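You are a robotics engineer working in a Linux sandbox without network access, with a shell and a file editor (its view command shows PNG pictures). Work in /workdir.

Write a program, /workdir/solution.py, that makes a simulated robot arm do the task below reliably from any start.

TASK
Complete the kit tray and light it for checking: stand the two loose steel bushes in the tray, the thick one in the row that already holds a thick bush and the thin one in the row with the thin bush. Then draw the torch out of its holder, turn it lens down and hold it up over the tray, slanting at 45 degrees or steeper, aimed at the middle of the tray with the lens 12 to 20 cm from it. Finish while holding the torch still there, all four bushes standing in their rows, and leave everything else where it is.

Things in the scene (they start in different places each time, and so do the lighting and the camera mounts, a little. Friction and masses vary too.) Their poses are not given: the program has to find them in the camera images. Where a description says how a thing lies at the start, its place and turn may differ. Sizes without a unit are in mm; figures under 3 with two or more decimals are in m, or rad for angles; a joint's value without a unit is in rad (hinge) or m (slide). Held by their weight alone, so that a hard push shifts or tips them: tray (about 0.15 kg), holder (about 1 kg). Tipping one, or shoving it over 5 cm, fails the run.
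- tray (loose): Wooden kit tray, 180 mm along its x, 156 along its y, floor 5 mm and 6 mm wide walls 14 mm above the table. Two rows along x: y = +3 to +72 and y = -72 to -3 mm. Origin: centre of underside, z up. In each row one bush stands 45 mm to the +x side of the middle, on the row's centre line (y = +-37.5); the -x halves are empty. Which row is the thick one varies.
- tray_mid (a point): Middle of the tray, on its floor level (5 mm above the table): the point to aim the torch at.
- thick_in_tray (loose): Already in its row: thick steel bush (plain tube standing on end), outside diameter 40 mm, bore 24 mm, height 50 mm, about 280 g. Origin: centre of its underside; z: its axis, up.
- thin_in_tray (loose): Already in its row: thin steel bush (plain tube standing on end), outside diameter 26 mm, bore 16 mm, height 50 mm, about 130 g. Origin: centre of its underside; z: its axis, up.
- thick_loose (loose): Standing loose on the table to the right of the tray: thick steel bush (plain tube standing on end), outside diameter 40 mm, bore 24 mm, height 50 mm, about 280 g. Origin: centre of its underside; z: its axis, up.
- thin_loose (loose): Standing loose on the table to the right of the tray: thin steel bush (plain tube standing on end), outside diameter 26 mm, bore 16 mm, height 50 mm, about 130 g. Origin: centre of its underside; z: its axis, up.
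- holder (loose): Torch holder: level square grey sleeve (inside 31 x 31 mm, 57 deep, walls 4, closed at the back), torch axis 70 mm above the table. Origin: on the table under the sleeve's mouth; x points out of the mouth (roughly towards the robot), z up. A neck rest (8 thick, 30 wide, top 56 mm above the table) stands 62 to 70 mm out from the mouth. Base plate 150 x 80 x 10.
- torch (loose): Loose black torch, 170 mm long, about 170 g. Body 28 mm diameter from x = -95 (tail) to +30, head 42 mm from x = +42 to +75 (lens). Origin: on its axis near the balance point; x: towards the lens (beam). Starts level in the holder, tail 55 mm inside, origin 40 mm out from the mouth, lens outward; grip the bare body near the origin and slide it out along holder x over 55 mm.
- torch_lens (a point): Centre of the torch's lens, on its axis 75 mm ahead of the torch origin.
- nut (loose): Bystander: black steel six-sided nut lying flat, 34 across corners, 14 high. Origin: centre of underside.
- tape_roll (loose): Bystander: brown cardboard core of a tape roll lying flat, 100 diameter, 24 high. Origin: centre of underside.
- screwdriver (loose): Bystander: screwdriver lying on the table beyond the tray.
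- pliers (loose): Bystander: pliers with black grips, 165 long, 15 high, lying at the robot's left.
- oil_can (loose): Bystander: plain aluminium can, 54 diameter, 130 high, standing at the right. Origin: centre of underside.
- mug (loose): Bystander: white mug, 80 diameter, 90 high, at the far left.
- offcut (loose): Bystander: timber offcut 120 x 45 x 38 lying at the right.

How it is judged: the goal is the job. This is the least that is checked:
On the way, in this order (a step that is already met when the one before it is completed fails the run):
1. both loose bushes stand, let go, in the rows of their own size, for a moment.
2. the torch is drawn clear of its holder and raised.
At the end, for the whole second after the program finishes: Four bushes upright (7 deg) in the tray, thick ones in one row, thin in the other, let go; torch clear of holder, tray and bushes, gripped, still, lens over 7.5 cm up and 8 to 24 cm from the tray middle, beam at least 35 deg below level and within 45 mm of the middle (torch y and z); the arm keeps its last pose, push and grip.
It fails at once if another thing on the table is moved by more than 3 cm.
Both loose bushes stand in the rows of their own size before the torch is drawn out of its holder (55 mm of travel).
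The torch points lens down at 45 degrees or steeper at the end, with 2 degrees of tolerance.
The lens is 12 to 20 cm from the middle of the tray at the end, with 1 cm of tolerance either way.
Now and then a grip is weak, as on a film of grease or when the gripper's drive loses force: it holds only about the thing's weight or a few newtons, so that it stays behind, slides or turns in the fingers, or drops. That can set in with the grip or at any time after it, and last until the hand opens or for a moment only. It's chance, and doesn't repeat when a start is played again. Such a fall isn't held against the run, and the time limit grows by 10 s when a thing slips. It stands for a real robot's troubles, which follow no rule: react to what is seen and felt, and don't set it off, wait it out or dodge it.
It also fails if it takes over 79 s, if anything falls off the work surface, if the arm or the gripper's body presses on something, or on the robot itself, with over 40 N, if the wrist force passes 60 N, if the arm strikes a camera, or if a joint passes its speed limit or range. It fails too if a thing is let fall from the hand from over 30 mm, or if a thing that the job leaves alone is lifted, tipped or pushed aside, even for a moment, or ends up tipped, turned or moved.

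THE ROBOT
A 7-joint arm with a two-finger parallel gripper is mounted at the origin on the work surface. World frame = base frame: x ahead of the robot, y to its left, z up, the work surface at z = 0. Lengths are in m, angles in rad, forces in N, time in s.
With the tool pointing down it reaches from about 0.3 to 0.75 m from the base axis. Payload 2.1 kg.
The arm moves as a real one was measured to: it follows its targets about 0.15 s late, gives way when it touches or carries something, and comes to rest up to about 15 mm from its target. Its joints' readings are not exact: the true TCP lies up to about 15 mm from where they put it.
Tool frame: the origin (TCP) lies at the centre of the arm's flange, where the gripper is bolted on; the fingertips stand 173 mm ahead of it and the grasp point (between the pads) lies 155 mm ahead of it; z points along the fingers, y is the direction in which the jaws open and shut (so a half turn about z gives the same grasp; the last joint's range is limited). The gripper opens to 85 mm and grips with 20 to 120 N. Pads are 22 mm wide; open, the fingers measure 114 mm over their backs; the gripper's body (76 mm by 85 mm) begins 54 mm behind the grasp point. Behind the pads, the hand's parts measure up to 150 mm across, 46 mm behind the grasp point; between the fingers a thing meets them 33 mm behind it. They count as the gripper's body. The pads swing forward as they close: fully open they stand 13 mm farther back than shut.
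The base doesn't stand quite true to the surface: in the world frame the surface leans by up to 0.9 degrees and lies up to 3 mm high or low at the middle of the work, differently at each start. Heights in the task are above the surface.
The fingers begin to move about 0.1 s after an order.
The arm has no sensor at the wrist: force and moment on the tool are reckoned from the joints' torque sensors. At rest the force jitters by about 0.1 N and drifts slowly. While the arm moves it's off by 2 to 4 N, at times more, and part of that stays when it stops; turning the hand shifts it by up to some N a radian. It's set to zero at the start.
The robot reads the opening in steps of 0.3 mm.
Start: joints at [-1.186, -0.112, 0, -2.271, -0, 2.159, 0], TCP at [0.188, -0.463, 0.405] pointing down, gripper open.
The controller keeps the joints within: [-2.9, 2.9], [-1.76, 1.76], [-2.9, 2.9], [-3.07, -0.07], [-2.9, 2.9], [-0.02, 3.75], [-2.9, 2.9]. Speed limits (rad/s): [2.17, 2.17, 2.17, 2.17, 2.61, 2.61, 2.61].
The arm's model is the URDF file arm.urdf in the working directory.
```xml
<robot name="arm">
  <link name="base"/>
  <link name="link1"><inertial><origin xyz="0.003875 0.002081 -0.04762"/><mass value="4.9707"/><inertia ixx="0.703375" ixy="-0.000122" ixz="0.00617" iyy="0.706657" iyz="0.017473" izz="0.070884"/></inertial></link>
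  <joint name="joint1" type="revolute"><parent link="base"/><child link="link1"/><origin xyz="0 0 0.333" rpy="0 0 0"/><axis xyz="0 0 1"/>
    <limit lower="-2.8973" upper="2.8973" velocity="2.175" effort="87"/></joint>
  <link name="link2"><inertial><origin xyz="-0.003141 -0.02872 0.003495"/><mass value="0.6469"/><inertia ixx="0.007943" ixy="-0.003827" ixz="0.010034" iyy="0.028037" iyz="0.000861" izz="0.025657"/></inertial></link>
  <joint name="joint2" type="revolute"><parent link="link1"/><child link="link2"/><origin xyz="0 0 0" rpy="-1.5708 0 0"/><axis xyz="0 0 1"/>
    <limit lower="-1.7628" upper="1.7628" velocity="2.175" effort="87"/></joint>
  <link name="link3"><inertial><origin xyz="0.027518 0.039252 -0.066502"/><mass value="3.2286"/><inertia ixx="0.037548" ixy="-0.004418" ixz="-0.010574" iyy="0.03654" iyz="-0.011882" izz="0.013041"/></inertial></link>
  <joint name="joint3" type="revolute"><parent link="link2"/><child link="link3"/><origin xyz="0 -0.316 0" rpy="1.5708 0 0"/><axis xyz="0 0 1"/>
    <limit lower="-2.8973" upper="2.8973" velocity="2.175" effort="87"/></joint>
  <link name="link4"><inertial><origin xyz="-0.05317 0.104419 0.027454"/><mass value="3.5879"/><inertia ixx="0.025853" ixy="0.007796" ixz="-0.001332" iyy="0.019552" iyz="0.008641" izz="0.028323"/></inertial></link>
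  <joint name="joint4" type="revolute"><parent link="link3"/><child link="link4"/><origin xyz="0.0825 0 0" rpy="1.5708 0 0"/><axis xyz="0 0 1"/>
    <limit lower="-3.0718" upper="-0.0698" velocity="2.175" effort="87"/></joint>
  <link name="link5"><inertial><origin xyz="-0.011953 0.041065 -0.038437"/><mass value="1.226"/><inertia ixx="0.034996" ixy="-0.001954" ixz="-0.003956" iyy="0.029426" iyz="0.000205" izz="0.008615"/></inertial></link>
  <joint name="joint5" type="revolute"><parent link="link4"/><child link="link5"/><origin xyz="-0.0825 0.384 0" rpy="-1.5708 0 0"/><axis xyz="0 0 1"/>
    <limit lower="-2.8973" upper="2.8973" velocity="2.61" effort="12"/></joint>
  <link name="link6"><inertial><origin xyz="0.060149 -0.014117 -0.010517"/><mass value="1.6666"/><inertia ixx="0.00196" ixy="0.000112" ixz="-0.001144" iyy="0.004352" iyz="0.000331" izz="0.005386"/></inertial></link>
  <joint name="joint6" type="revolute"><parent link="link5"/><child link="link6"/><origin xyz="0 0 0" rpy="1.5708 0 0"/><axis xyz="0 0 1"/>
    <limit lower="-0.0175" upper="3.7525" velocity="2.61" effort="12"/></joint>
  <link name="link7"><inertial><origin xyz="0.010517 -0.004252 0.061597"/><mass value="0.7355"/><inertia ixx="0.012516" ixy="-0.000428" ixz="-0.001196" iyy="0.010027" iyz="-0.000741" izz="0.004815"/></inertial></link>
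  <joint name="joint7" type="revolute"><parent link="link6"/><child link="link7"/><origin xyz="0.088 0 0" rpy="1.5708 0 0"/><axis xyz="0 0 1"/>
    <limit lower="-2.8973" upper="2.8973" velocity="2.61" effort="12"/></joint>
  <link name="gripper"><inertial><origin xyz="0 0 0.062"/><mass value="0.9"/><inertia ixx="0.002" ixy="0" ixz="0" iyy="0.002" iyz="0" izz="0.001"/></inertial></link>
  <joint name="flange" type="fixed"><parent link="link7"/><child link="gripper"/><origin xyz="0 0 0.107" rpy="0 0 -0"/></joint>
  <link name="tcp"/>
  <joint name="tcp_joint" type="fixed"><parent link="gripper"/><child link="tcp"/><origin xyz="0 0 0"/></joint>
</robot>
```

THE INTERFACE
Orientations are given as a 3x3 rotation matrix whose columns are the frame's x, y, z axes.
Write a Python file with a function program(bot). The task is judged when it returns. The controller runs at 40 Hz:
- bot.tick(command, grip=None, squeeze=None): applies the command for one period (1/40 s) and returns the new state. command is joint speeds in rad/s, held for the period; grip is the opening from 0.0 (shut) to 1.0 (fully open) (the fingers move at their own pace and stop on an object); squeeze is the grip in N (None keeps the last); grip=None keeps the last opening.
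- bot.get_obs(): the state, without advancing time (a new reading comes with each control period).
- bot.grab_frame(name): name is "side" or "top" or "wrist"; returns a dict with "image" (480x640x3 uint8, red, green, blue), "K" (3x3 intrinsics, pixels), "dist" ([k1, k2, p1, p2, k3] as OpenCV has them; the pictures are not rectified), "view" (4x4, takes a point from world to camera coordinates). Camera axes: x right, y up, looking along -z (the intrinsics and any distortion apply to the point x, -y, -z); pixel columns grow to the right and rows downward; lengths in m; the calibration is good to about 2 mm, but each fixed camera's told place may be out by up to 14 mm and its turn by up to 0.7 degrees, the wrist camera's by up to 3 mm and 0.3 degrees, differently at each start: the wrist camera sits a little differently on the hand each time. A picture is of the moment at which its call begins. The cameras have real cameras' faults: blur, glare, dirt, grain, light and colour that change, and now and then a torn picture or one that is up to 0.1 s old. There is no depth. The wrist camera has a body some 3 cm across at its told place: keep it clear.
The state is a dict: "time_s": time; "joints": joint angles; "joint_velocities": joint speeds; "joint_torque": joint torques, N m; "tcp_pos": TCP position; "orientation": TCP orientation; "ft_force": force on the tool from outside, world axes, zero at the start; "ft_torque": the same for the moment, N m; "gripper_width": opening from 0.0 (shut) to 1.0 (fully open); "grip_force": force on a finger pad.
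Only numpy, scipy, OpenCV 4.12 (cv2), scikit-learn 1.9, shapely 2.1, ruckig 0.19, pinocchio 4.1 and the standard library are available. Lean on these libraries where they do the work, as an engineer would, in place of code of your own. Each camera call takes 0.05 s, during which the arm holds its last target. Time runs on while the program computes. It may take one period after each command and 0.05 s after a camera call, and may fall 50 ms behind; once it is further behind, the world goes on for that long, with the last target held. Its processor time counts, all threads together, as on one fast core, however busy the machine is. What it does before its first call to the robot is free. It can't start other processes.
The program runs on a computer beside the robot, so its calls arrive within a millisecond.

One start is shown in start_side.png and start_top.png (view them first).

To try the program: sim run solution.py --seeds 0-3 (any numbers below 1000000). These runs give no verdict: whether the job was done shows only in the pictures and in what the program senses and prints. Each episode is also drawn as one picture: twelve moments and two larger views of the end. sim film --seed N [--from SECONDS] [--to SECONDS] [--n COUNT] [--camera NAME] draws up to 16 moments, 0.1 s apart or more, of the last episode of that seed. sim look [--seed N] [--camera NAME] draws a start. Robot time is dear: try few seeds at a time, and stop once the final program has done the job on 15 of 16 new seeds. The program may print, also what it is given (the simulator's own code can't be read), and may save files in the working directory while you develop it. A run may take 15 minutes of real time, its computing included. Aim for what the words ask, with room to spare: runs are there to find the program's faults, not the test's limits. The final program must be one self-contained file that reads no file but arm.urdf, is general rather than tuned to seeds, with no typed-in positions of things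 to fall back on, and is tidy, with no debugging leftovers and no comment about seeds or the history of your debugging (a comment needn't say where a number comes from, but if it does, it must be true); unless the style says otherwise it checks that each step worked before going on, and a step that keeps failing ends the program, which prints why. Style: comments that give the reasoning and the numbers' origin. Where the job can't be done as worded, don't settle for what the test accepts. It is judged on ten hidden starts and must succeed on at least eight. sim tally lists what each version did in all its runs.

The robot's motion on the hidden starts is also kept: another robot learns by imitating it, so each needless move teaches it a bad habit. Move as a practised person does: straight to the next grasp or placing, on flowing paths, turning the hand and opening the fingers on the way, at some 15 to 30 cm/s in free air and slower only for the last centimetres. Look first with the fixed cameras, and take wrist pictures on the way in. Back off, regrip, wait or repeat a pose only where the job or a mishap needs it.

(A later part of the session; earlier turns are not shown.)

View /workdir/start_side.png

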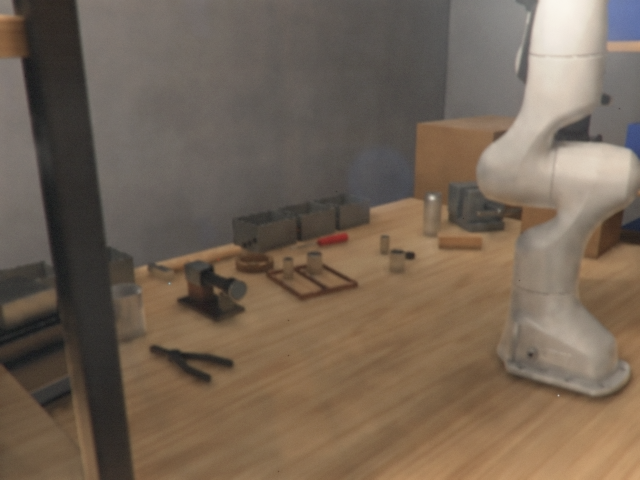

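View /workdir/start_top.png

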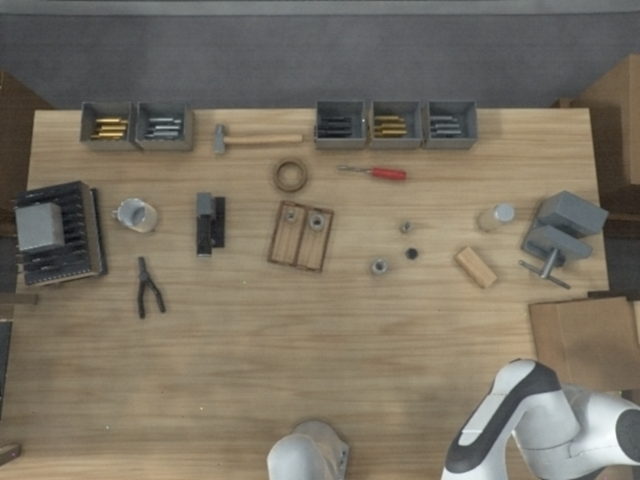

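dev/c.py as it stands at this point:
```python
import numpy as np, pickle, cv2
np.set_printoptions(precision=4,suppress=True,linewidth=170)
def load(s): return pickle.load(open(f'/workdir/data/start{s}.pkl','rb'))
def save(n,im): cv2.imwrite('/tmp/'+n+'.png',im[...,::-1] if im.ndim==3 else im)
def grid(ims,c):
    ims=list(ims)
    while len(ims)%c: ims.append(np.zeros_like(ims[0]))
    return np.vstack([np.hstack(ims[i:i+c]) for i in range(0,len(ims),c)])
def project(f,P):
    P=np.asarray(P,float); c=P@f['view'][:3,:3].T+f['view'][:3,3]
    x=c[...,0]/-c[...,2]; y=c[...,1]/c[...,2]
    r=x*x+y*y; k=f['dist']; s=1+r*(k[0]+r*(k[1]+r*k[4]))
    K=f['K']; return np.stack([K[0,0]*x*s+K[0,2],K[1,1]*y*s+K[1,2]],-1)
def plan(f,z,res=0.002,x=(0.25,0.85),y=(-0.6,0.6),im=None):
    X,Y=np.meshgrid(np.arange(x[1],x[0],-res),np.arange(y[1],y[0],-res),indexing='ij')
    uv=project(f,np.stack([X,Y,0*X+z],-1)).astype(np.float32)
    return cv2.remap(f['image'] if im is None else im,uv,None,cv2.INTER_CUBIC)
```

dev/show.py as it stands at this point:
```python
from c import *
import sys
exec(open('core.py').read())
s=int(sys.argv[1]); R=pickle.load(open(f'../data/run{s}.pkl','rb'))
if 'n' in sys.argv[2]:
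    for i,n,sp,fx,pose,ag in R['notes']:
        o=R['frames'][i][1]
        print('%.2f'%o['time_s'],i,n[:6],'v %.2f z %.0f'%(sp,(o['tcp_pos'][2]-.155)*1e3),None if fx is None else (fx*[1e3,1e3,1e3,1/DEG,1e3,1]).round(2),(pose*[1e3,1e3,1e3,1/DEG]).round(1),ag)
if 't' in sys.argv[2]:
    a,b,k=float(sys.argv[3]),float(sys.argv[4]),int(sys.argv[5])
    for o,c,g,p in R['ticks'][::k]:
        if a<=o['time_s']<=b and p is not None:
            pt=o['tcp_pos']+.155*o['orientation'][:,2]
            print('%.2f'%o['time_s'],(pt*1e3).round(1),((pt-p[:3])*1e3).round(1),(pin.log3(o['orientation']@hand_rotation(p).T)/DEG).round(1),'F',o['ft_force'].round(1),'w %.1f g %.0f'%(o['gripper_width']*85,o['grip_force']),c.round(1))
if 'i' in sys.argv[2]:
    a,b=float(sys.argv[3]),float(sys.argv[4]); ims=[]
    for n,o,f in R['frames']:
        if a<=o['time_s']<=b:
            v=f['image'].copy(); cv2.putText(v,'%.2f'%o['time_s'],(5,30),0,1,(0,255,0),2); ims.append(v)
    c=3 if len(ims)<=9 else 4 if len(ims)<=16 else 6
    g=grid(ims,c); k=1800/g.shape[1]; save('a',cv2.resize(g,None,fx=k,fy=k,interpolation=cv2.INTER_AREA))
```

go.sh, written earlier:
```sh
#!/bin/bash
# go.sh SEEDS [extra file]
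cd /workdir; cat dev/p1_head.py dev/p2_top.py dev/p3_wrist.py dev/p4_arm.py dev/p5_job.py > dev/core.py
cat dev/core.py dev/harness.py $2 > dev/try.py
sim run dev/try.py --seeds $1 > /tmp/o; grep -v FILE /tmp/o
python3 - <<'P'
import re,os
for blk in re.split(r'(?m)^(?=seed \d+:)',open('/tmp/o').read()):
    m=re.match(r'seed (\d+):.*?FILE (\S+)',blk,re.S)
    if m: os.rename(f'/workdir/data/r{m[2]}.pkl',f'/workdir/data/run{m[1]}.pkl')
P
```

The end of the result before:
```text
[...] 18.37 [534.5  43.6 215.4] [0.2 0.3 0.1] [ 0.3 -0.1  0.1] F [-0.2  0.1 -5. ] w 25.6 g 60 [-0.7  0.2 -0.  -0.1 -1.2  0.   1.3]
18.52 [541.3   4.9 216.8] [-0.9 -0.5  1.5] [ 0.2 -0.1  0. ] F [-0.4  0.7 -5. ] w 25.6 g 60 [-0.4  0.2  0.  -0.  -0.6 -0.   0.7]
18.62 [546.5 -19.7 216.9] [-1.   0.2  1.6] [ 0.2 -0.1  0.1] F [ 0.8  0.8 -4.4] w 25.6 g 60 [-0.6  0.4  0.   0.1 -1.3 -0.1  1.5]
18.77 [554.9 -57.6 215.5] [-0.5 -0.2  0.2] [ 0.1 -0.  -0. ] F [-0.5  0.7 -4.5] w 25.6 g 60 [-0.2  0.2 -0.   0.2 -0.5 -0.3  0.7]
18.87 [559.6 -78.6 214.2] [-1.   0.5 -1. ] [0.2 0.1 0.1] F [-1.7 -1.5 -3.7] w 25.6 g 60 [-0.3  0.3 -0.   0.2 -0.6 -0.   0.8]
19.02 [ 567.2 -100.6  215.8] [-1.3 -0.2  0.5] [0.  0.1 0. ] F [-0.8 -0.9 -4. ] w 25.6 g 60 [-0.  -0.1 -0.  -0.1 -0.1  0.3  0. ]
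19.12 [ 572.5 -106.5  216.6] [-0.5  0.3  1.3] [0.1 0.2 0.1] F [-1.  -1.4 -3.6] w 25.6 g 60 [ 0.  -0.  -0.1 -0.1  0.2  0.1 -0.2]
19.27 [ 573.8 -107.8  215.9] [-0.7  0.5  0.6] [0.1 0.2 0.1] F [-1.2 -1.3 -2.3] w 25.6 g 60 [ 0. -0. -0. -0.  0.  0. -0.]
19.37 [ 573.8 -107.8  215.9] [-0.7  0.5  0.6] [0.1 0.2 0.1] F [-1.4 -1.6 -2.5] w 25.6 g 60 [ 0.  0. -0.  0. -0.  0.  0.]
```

```bash
cd /workdir/dev; cat > x_drop.py <<'E'

def _prog(bot):
    model = pin.buildModelFromUrdf("arm.urdf")
    job = Job(bot, model); arm = job.arm
    home = arm.planned(0)
    rng = np.random.default_rng(int(job.things['tray'].pose[0]*1e4))
    def dropping(f, delay):
        t0 = arm.t; w = arm.watch; width = arm.opening
        def watch():
            if arm.t > t0 + delay + 0.3:
                raise Slip()
            if arm.t > t0 + delay:
                if arm.grip == 0: print('\nDROP', round(arm.t,2), arm.point, arm.twist()[:3])
                arm.open_to(width + 6*MM)
        arm.watch = watch
        try: f()
        except Slip: pass
        arm.watch = None; job.load = None; arm.load = 0; arm.yielding = False
        job.halt(); arm.open_to(1)
        arm.run(lambda: arm.left() < 0)
        job.climb(0.25, RISE)
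        for k in range(4):
            arm.run(lambda: False, 0.3); job.wrist()
        job.steer(home); job.climb(home[2], RISE)
        arm.run(lambda: arm.left() < 0)
        top_picture(bot)
    for bush in job.order():
        job.pick_bush(bush)
        dropping(lambda: job.place_bush(bush), rng.uniform(0.5, 1.6))
    job.draw_torch()
    dropping(job.aim, rng.uniform(0.0, 2.8))
E
./go.sh 10-13 dev/x_drop.py | sed 's/   hand [^)]*)[^)]*)//g; s/   T [^)]*)[^)]*)//g'
```

```text
seed 10: ran (24.47 s, 0.62 s of it while the program computed)
  peaks (forces smoothed over 0.04 s; joint_speed as a share of its limit): {'wrist_N': 5.81, 'joint_speed': 0.44}
  printed:
    grasp 2.87 [ 0.007 -0.015  0.005] [ 0.3 -0.5 37.9]
    
    DROP 3.95 [ 0.4917 -0.2403  0.0768] [ 0.0445  0.2231 -0.0022]
       hand Nonegrasp 11.05 [ 0.007 -0.015  0.005] [ 0.  -0.5 38.1]
       hand None
    DROP 12.25 [ 0.5533 -0.2093  0.112 ] [-0.0914  0.2555 -0.0024]
    grasp 21.40 [ 0.1 -0.5 10.6]
    , 0.63), 0.66), 0.62), 0.82)Traceback (most recent call last):
      File "/workdir/dev/try.py", line 1178, in program
        try: _prog(r)
             ~~~~~^^^
      File "/workdir/dev/try.py", line 1213, in _prog
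        dropping(job.aim, rng.uniform(0.0, 2.8))
        ~~~~~~~~^^^^^^^^^^^^^^^^^^^^^^^^^^^^^^^^
      File "/workdir/dev/try.py", line 1198, in dropping
        try: f()
             ~^^
      File "/workdir/dev/try.py", line 1129, in aim
        middle = placed(self.tray, (0, 0, TRAY_FLOOR))
      File "/workdir/dev/try.py", line 53, in placed
        return np.asarray(points) @ rot_z(pose[3]).T + pose[:3]
                                          ~~~~^^^
    TypeError: 'NoneType' object is not subscriptable
    
seed 11: ran (23.23 s, 0.66 s of it while the program computed)
  peaks (forces smoothed over 0.04 s; joint_speed as a share of its limit): {'wrist_N': 6.21, 'joint_speed': 0.44}
  printed:
    grasp 2.70 [ 0.017 -0.011  0.006] [-0.2  0.6 39.6]
    
    DROP 3.52 [ 0.4876 -0.3329  0.0948] [-0.1283  0.2225 -0.009 ]
    grasp 9.75 [ 0.02  -0.009  0.002] [-0.8  0.2 37.9]
    
    DROP 11.05 [ 0.4113 -0.1029  0.0735] [ 0.0298  0.1237 -0.0008]
    grasp 20.12 [ 0.3 -0.1 10.3]
    , 0.57), 0.6), 0.74), 0.83)Traceback (most recent call last):
      File "/workdir/dev/try.py", line 1178, in program
        try: _prog(r)
             ~~~~~^^^
      File "/workdir/dev/try.py", line 1213, in _prog
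        dropping(job.aim, rng.uniform(0.0, 2.8))
        ~~~~~~~~^^^^^^^^^^^^^^^^^^^^^^^^^^^^^^^^
      File "/workdir/dev/try.py", line 1198, in dropping
        try: f()
             ~^^
      File "/workdir/dev/try.py", line 1129, in aim
        middle = placed(self.tray, (0, 0, TRAY_FLOOR))
      File "/workdir/dev/try.py", line 53, in placed
        return np.asarray(points) @ rot_z(pose[3]).T + pose[:3]
                                          ~~~~^^^
    TypeError: 'NoneType' object is not subscriptable
    
seed 12: ran (23.92 s, 0.68 s of it while the program computed)
  peaks (forces smoothed over 0.04 s; joint_speed as a share of its limit): {'wrist_N': 6.1, 'joint_speed': 0.56}
  printed:
    grasp 2.25 [ 0.006 -0.024  0.006] [-0.2  0.2 38. ]
    
    DROP 3.6 [ 0.407  -0.2362  0.0783] [-0.011   0.2554  0.0012]
    grasp 11.05 [ 0.008 -0.019  0.011] [-0.1  0.3 39.3]
    
    DROP 11.73 [ 0.6365 -0.2731  0.1117] [-0.1515  0.1204  0.1303]
       hand Nonegrasp 20.80 [-0.1  0.1 11. ]
    , 0.53), 0.61), 0.63), 0.71)Traceback (most recent call last):
      File "/workdir/dev/try.py", line 1178, in program
        try: _prog(r)
             ~~~~~^^^
      File "/workdir/dev/try.py", line 1213, in _prog
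        dropping(job.aim, rng.uniform(0.0, 2.8))
        ~~~~~~~~^^^^^^^^^^^^^^^^^^^^^^^^^^^^^^^^
      File "/workdir/dev/try.py", line 1198, in dropping
        try: f()
             ~^^
      File "/workdir/dev/try.py", line 1129, in aim
        middle = placed(self.tray, (0, 0, TRAY_FLOOR))
      File "/workdir/dev/try.py", line 53, in placed
        return np.asarray(points) @ rot_z(pose[3]).T + pose[:3]
                                          ~~~~^^^
    TypeError: 'NoneType' object is not subscriptable
    
seed 13: ran (24.32 s, 0.59 s of it while the program computed)
  peaks (forces smoothed over 0.04 s; joint_speed as a share of its limit): {'wrist_N': 6.05, 'joint_speed': 0.51}
  printed:
    grasp 3.55 [-0.006 -0.019  0.003] [ 0.2 -0.4 38.6]
    
    DROP 4.22 [ 0.6275 -0.3245  0.0745] [-0.105   0.1089  0.0229]
    grasp 11.08 [-0.005 -0.018  0.004] [-0.6 -0.  38.7]
    
    DROP 11.75 [ 0.4645 -0.2454  0.0778] [0.0362 0.0714 0.0236]
       hand Nonegrasp 21.27 [-0.1 -0.7 10.9]
    , 0.63), 0.69), 0.72), 0.7)Traceback (most recent call last):
      File "/workdir/dev/try.py", line 1178, in program
        try: _prog(r)
             ~~~~~^^^
      File "/workdir/dev/try.py", line 1213, in _prog
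        dropping(job.aim, rng.uniform(0.0, 2.8))
        ~~~~~~~~^^^^^^^^^^^^^^^^^^^^^^^^^^^^^^^^
      File "/workdir/dev/try.py", line 1198, in dropping
        try: f()
             ~^^
      File "/workdir/dev/try.py", line 1129, in aim
        middle = placed(self.tray, (0, 0, TRAY_FLOOR))
      File "/workdir/dev/try.py", line 53, in placed
        return np.asarray(points) @ rot_z(pose[3]).T + pose[:3]
                                          ~~~~^^^
    TypeError: 'NoneType' object is not subscriptable
    
seed 10 drawn, picture: /workdir/pics/film_58_10.png
seed 11 drawn, picture: /workdir/pics/film_58_11.png
seed 12 drawn, picture: /workdir/pics/film_58_12.png
seed 13 drawn, picture: /workdir/pics/film_58_13.png
4 run
```

```bash
cd /workdir/dev; mkdir -p ../data/drop; for s in 10 11 12 13; do cp ../data/run$s.pkl ../data/drop/; done; cat > t_d1.py <<'E'
from c import *
ims=[]
for s in range(10,14):
    R=pickle.load(open(f'../data/drop/run{s}.pkl','rb'))
    tops=[f for n,o,f in R['frames'] if n=='top']
    for f in (tops[1],tops[-2]):
        ims.append(plan(f,0.02,0.001,(0.3,0.75),(-0.55,0.25)))
    print(np.linalg.inv(f['view'])[:3,3])
save('a',grid(ims,2))
E
python3 t_d1.py; sim tally | tail -3
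```

View /tmp/a.png

```text
[ 0.4112 -0.0228  1.2273]
[ 0.3567 -0.0036  1.2222]
[0.3648 0.0149 1.2053]
[ 0.4061 -0.0064  1.2272]
version 7, dev/try.py: 4 runs, on seeds 2-5; peak wrist force 9 N, highest fall 0 mm, largest shift of a thing to be left alone 0 mm
version 8, dev/try.py: 4 runs, on seeds 10-13; peak wrist force 6 N, highest fall 38 mm, largest shift of a thing to be left alone 0 mm
The program as it stands hasn't run.
```

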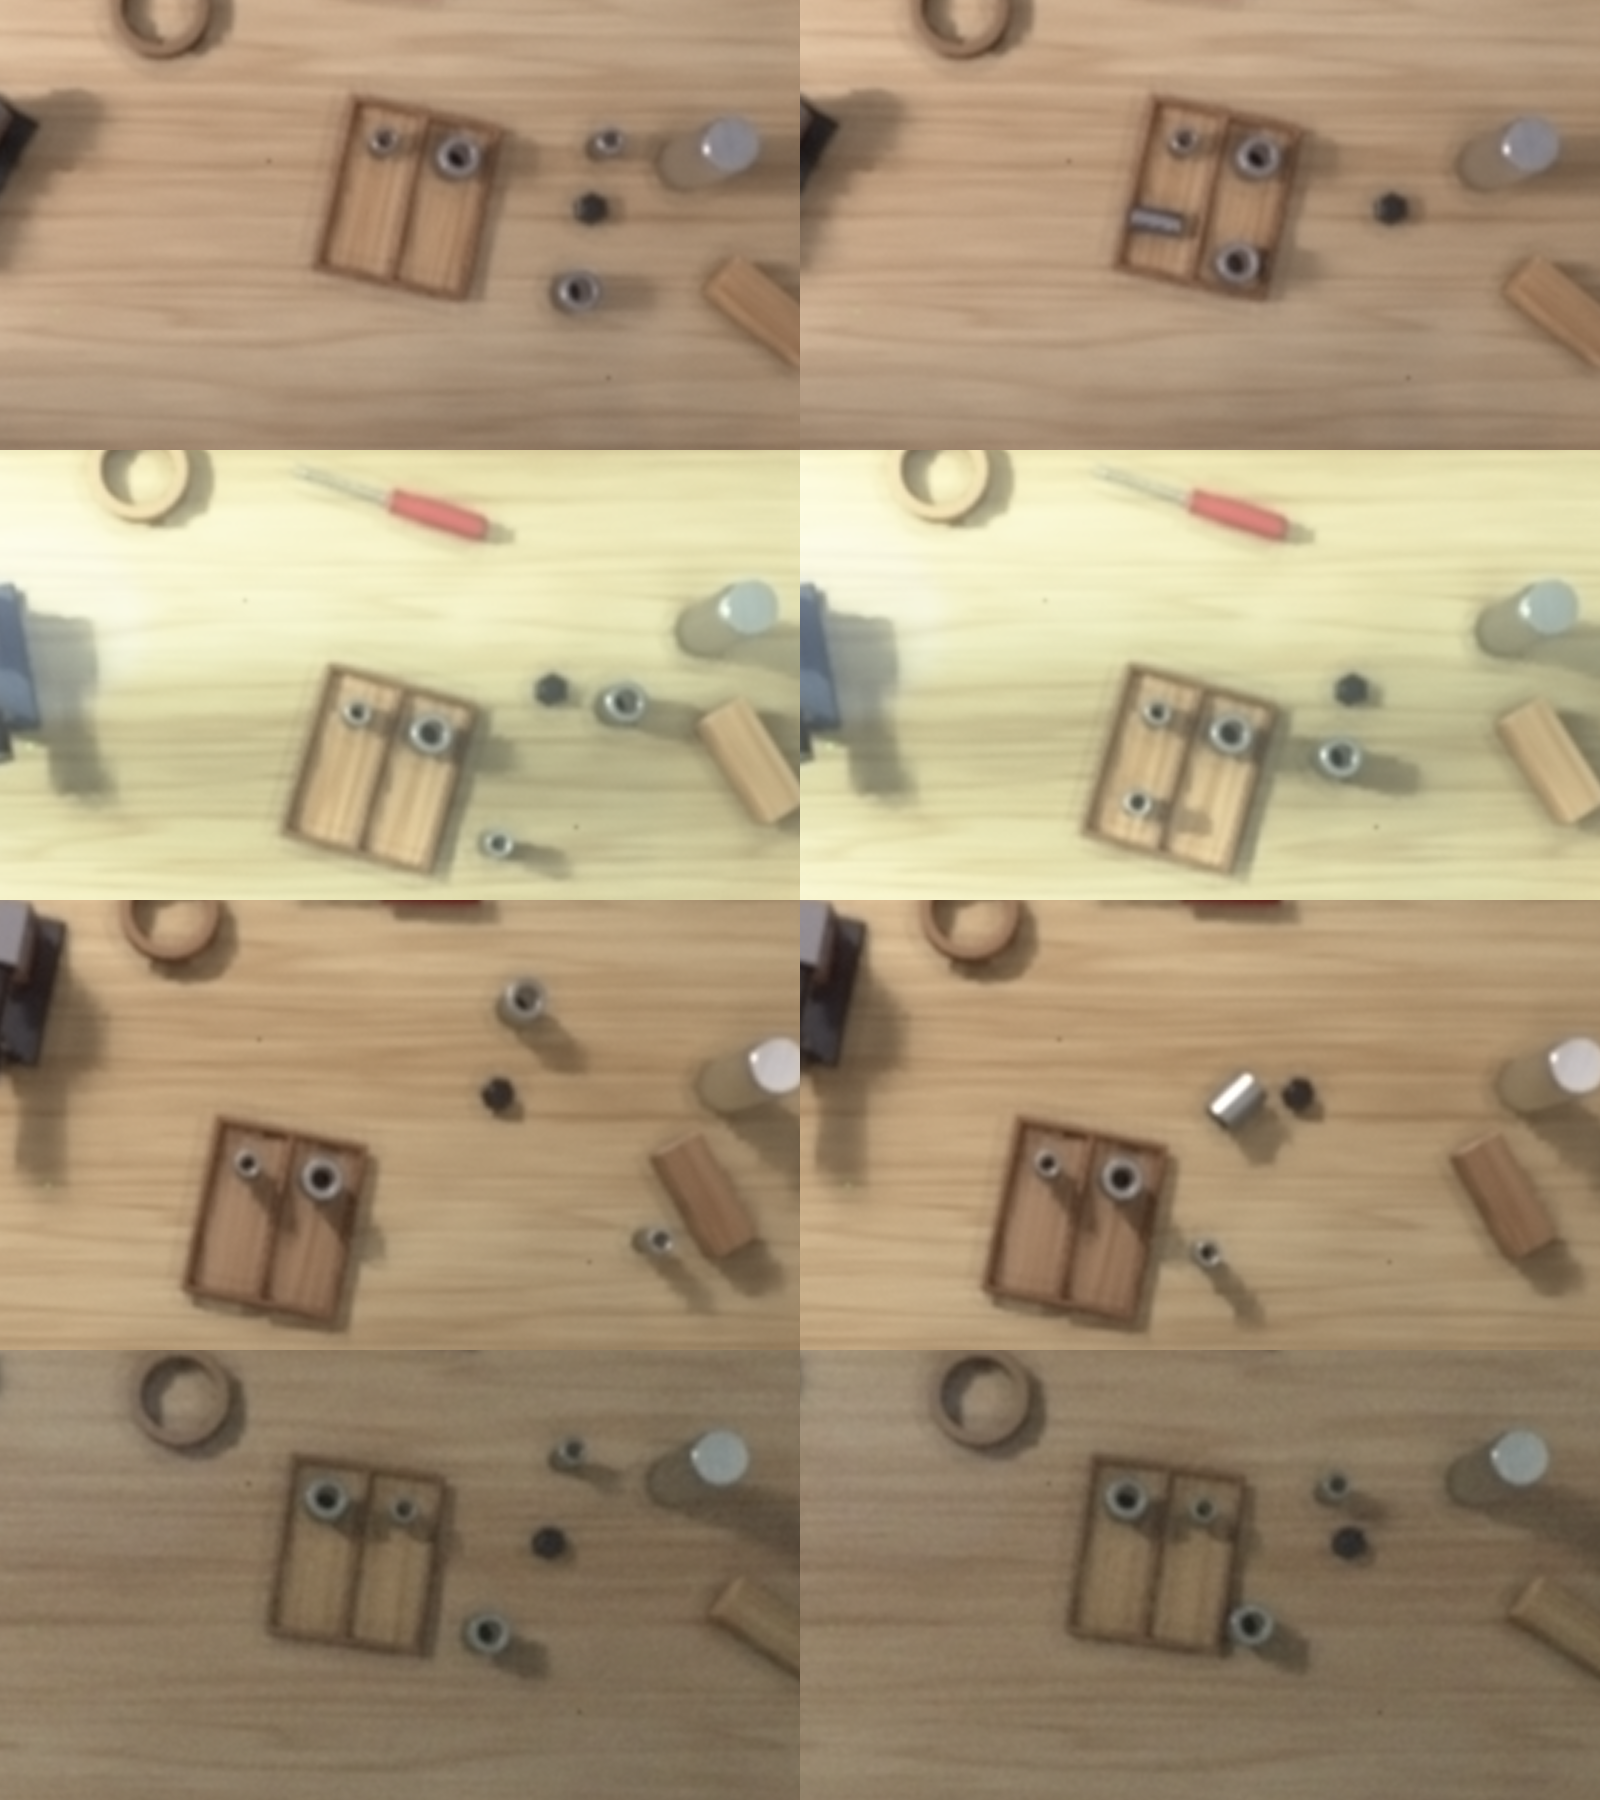

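```bash
cd /workdir/dev; python3 show.py 10 i 11.2 14.6; cp /tmp/a.png /tmp/b.png;  python3 show.py 12 i 11.2 14; cat > x_drop2.py <<'E'

def _prog(bot):
    model = pin.buildModelFromUrdf("arm.urdf")
    job = Job(bot, model); arm = job.arm
    home = arm.planned(0)
    delay = float(open('/workdir/dev/delay').read())
    for bush in job.order():
        job.pick_bush(bush); job.place_bush(bush)
    job.draw_torch()
    t0 = arm.t; width = arm.opening
    def watch():
        if arm.t > t0 + delay + 0.3:
            raise Slip()
        if arm.t > t0 + delay:
            if arm.grip == 0: print('\nDROP', round(arm.t,2), arm.point, arm.twist()[:3])
            arm.open_to(width + 5*MM)
    arm.watch = watch
    try: job.aim(); arm.run(lambda: False, 2)
    except Slip: pass
    arm.watch = None; job.load = None; arm.load = 0; arm.yielding = False
    job.halt(); arm.open_to(1)
    arm.run(lambda: arm.left() < 0)
    job.climb(0.25, RISE)
    for k in range(4):
        arm.run(lambda: False, 0.3); job.wrist()
    job.steer(home); job.climb(home[2], RISE)
    arm.run(lambda: arm.left() < 0)
    top_picture(bot)
E
for p in "14 0.0" "15 0.45" "16 1.2" "17 2.2" "18 3.2"; do set -- $p; echo $2 > delay; ./go.sh $1 dev/x_drop2.py | grep -E "DROP|seed|peaks|Error|Stop"; cp ../data/run$1.pkl ../data/drop/; done
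```

View /tmp/a.png

View /tmp/b.png

```text
seed 14: ran (24.21 s, 0.63 s of it while the program computed)
  peaks (forces smoothed over 0.04 s; joint_speed as a share of its limit): {'wrist_N': 6.73, 'joint_speed': 0.38}
    DROP 15.93 [0.4752 0.3796 0.0864] [-0.1205 -0.0423 -0.0062]
seed 14 drawn, picture: /workdir/pics/film_59_14.png
seed 15: ran (23.43 s, 0.63 s of it while the program computed)
  peaks (forces smoothed over 0.04 s; joint_speed as a share of its limit): {'wrist_N': 7.25, 'joint_speed': 0.5}
    DROP 15.7 [0.4928 0.3216 0.1157] [-0.0074 -0.1312  0.1479]
seed 15 drawn, picture: /workdir/pics/film_60_15.png
seed 16: ran (21.98 s, 0.56 s of it while the program computed)
  peaks (forces smoothed over 0.04 s; joint_speed as a share of its limit): {'wrist_N': 8.51, 'joint_speed': 0.6}
    DROP 15.25 [0.4223 0.0421 0.2203] [ 0.016  -0.1651  0.0565]
seed 16 drawn, picture: /workdir/pics/film_61_16.png
seed 17: ran (22.55 s, 0.68 s of it while the program computed)
  peaks (forces smoothed over 0.04 s; joint_speed as a share of its limit): {'wrist_N': 8.98, 'joint_speed': 0.77}
    DROP 16.5 [ 0.434  -0.2343  0.2188] [-0.0289 -0.0961  0.0025]
seed 17 drawn, picture: /workdir/pics/film_62_17.png
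seed 18: ran (26.31 s, 0.68 s of it while the program computed)
  peaks (forces smoothed over 0.04 s; joint_speed as a share of its limit): {'wrist_N': 7.09, 'joint_speed': 0.59}
    DROP 19.32 [0.5985 0.0057 0.2219] [ 0.0009 -0.0008 -0.0013]
seed 18 drawn, picture: /workdir/pics/film_63_18.png
```

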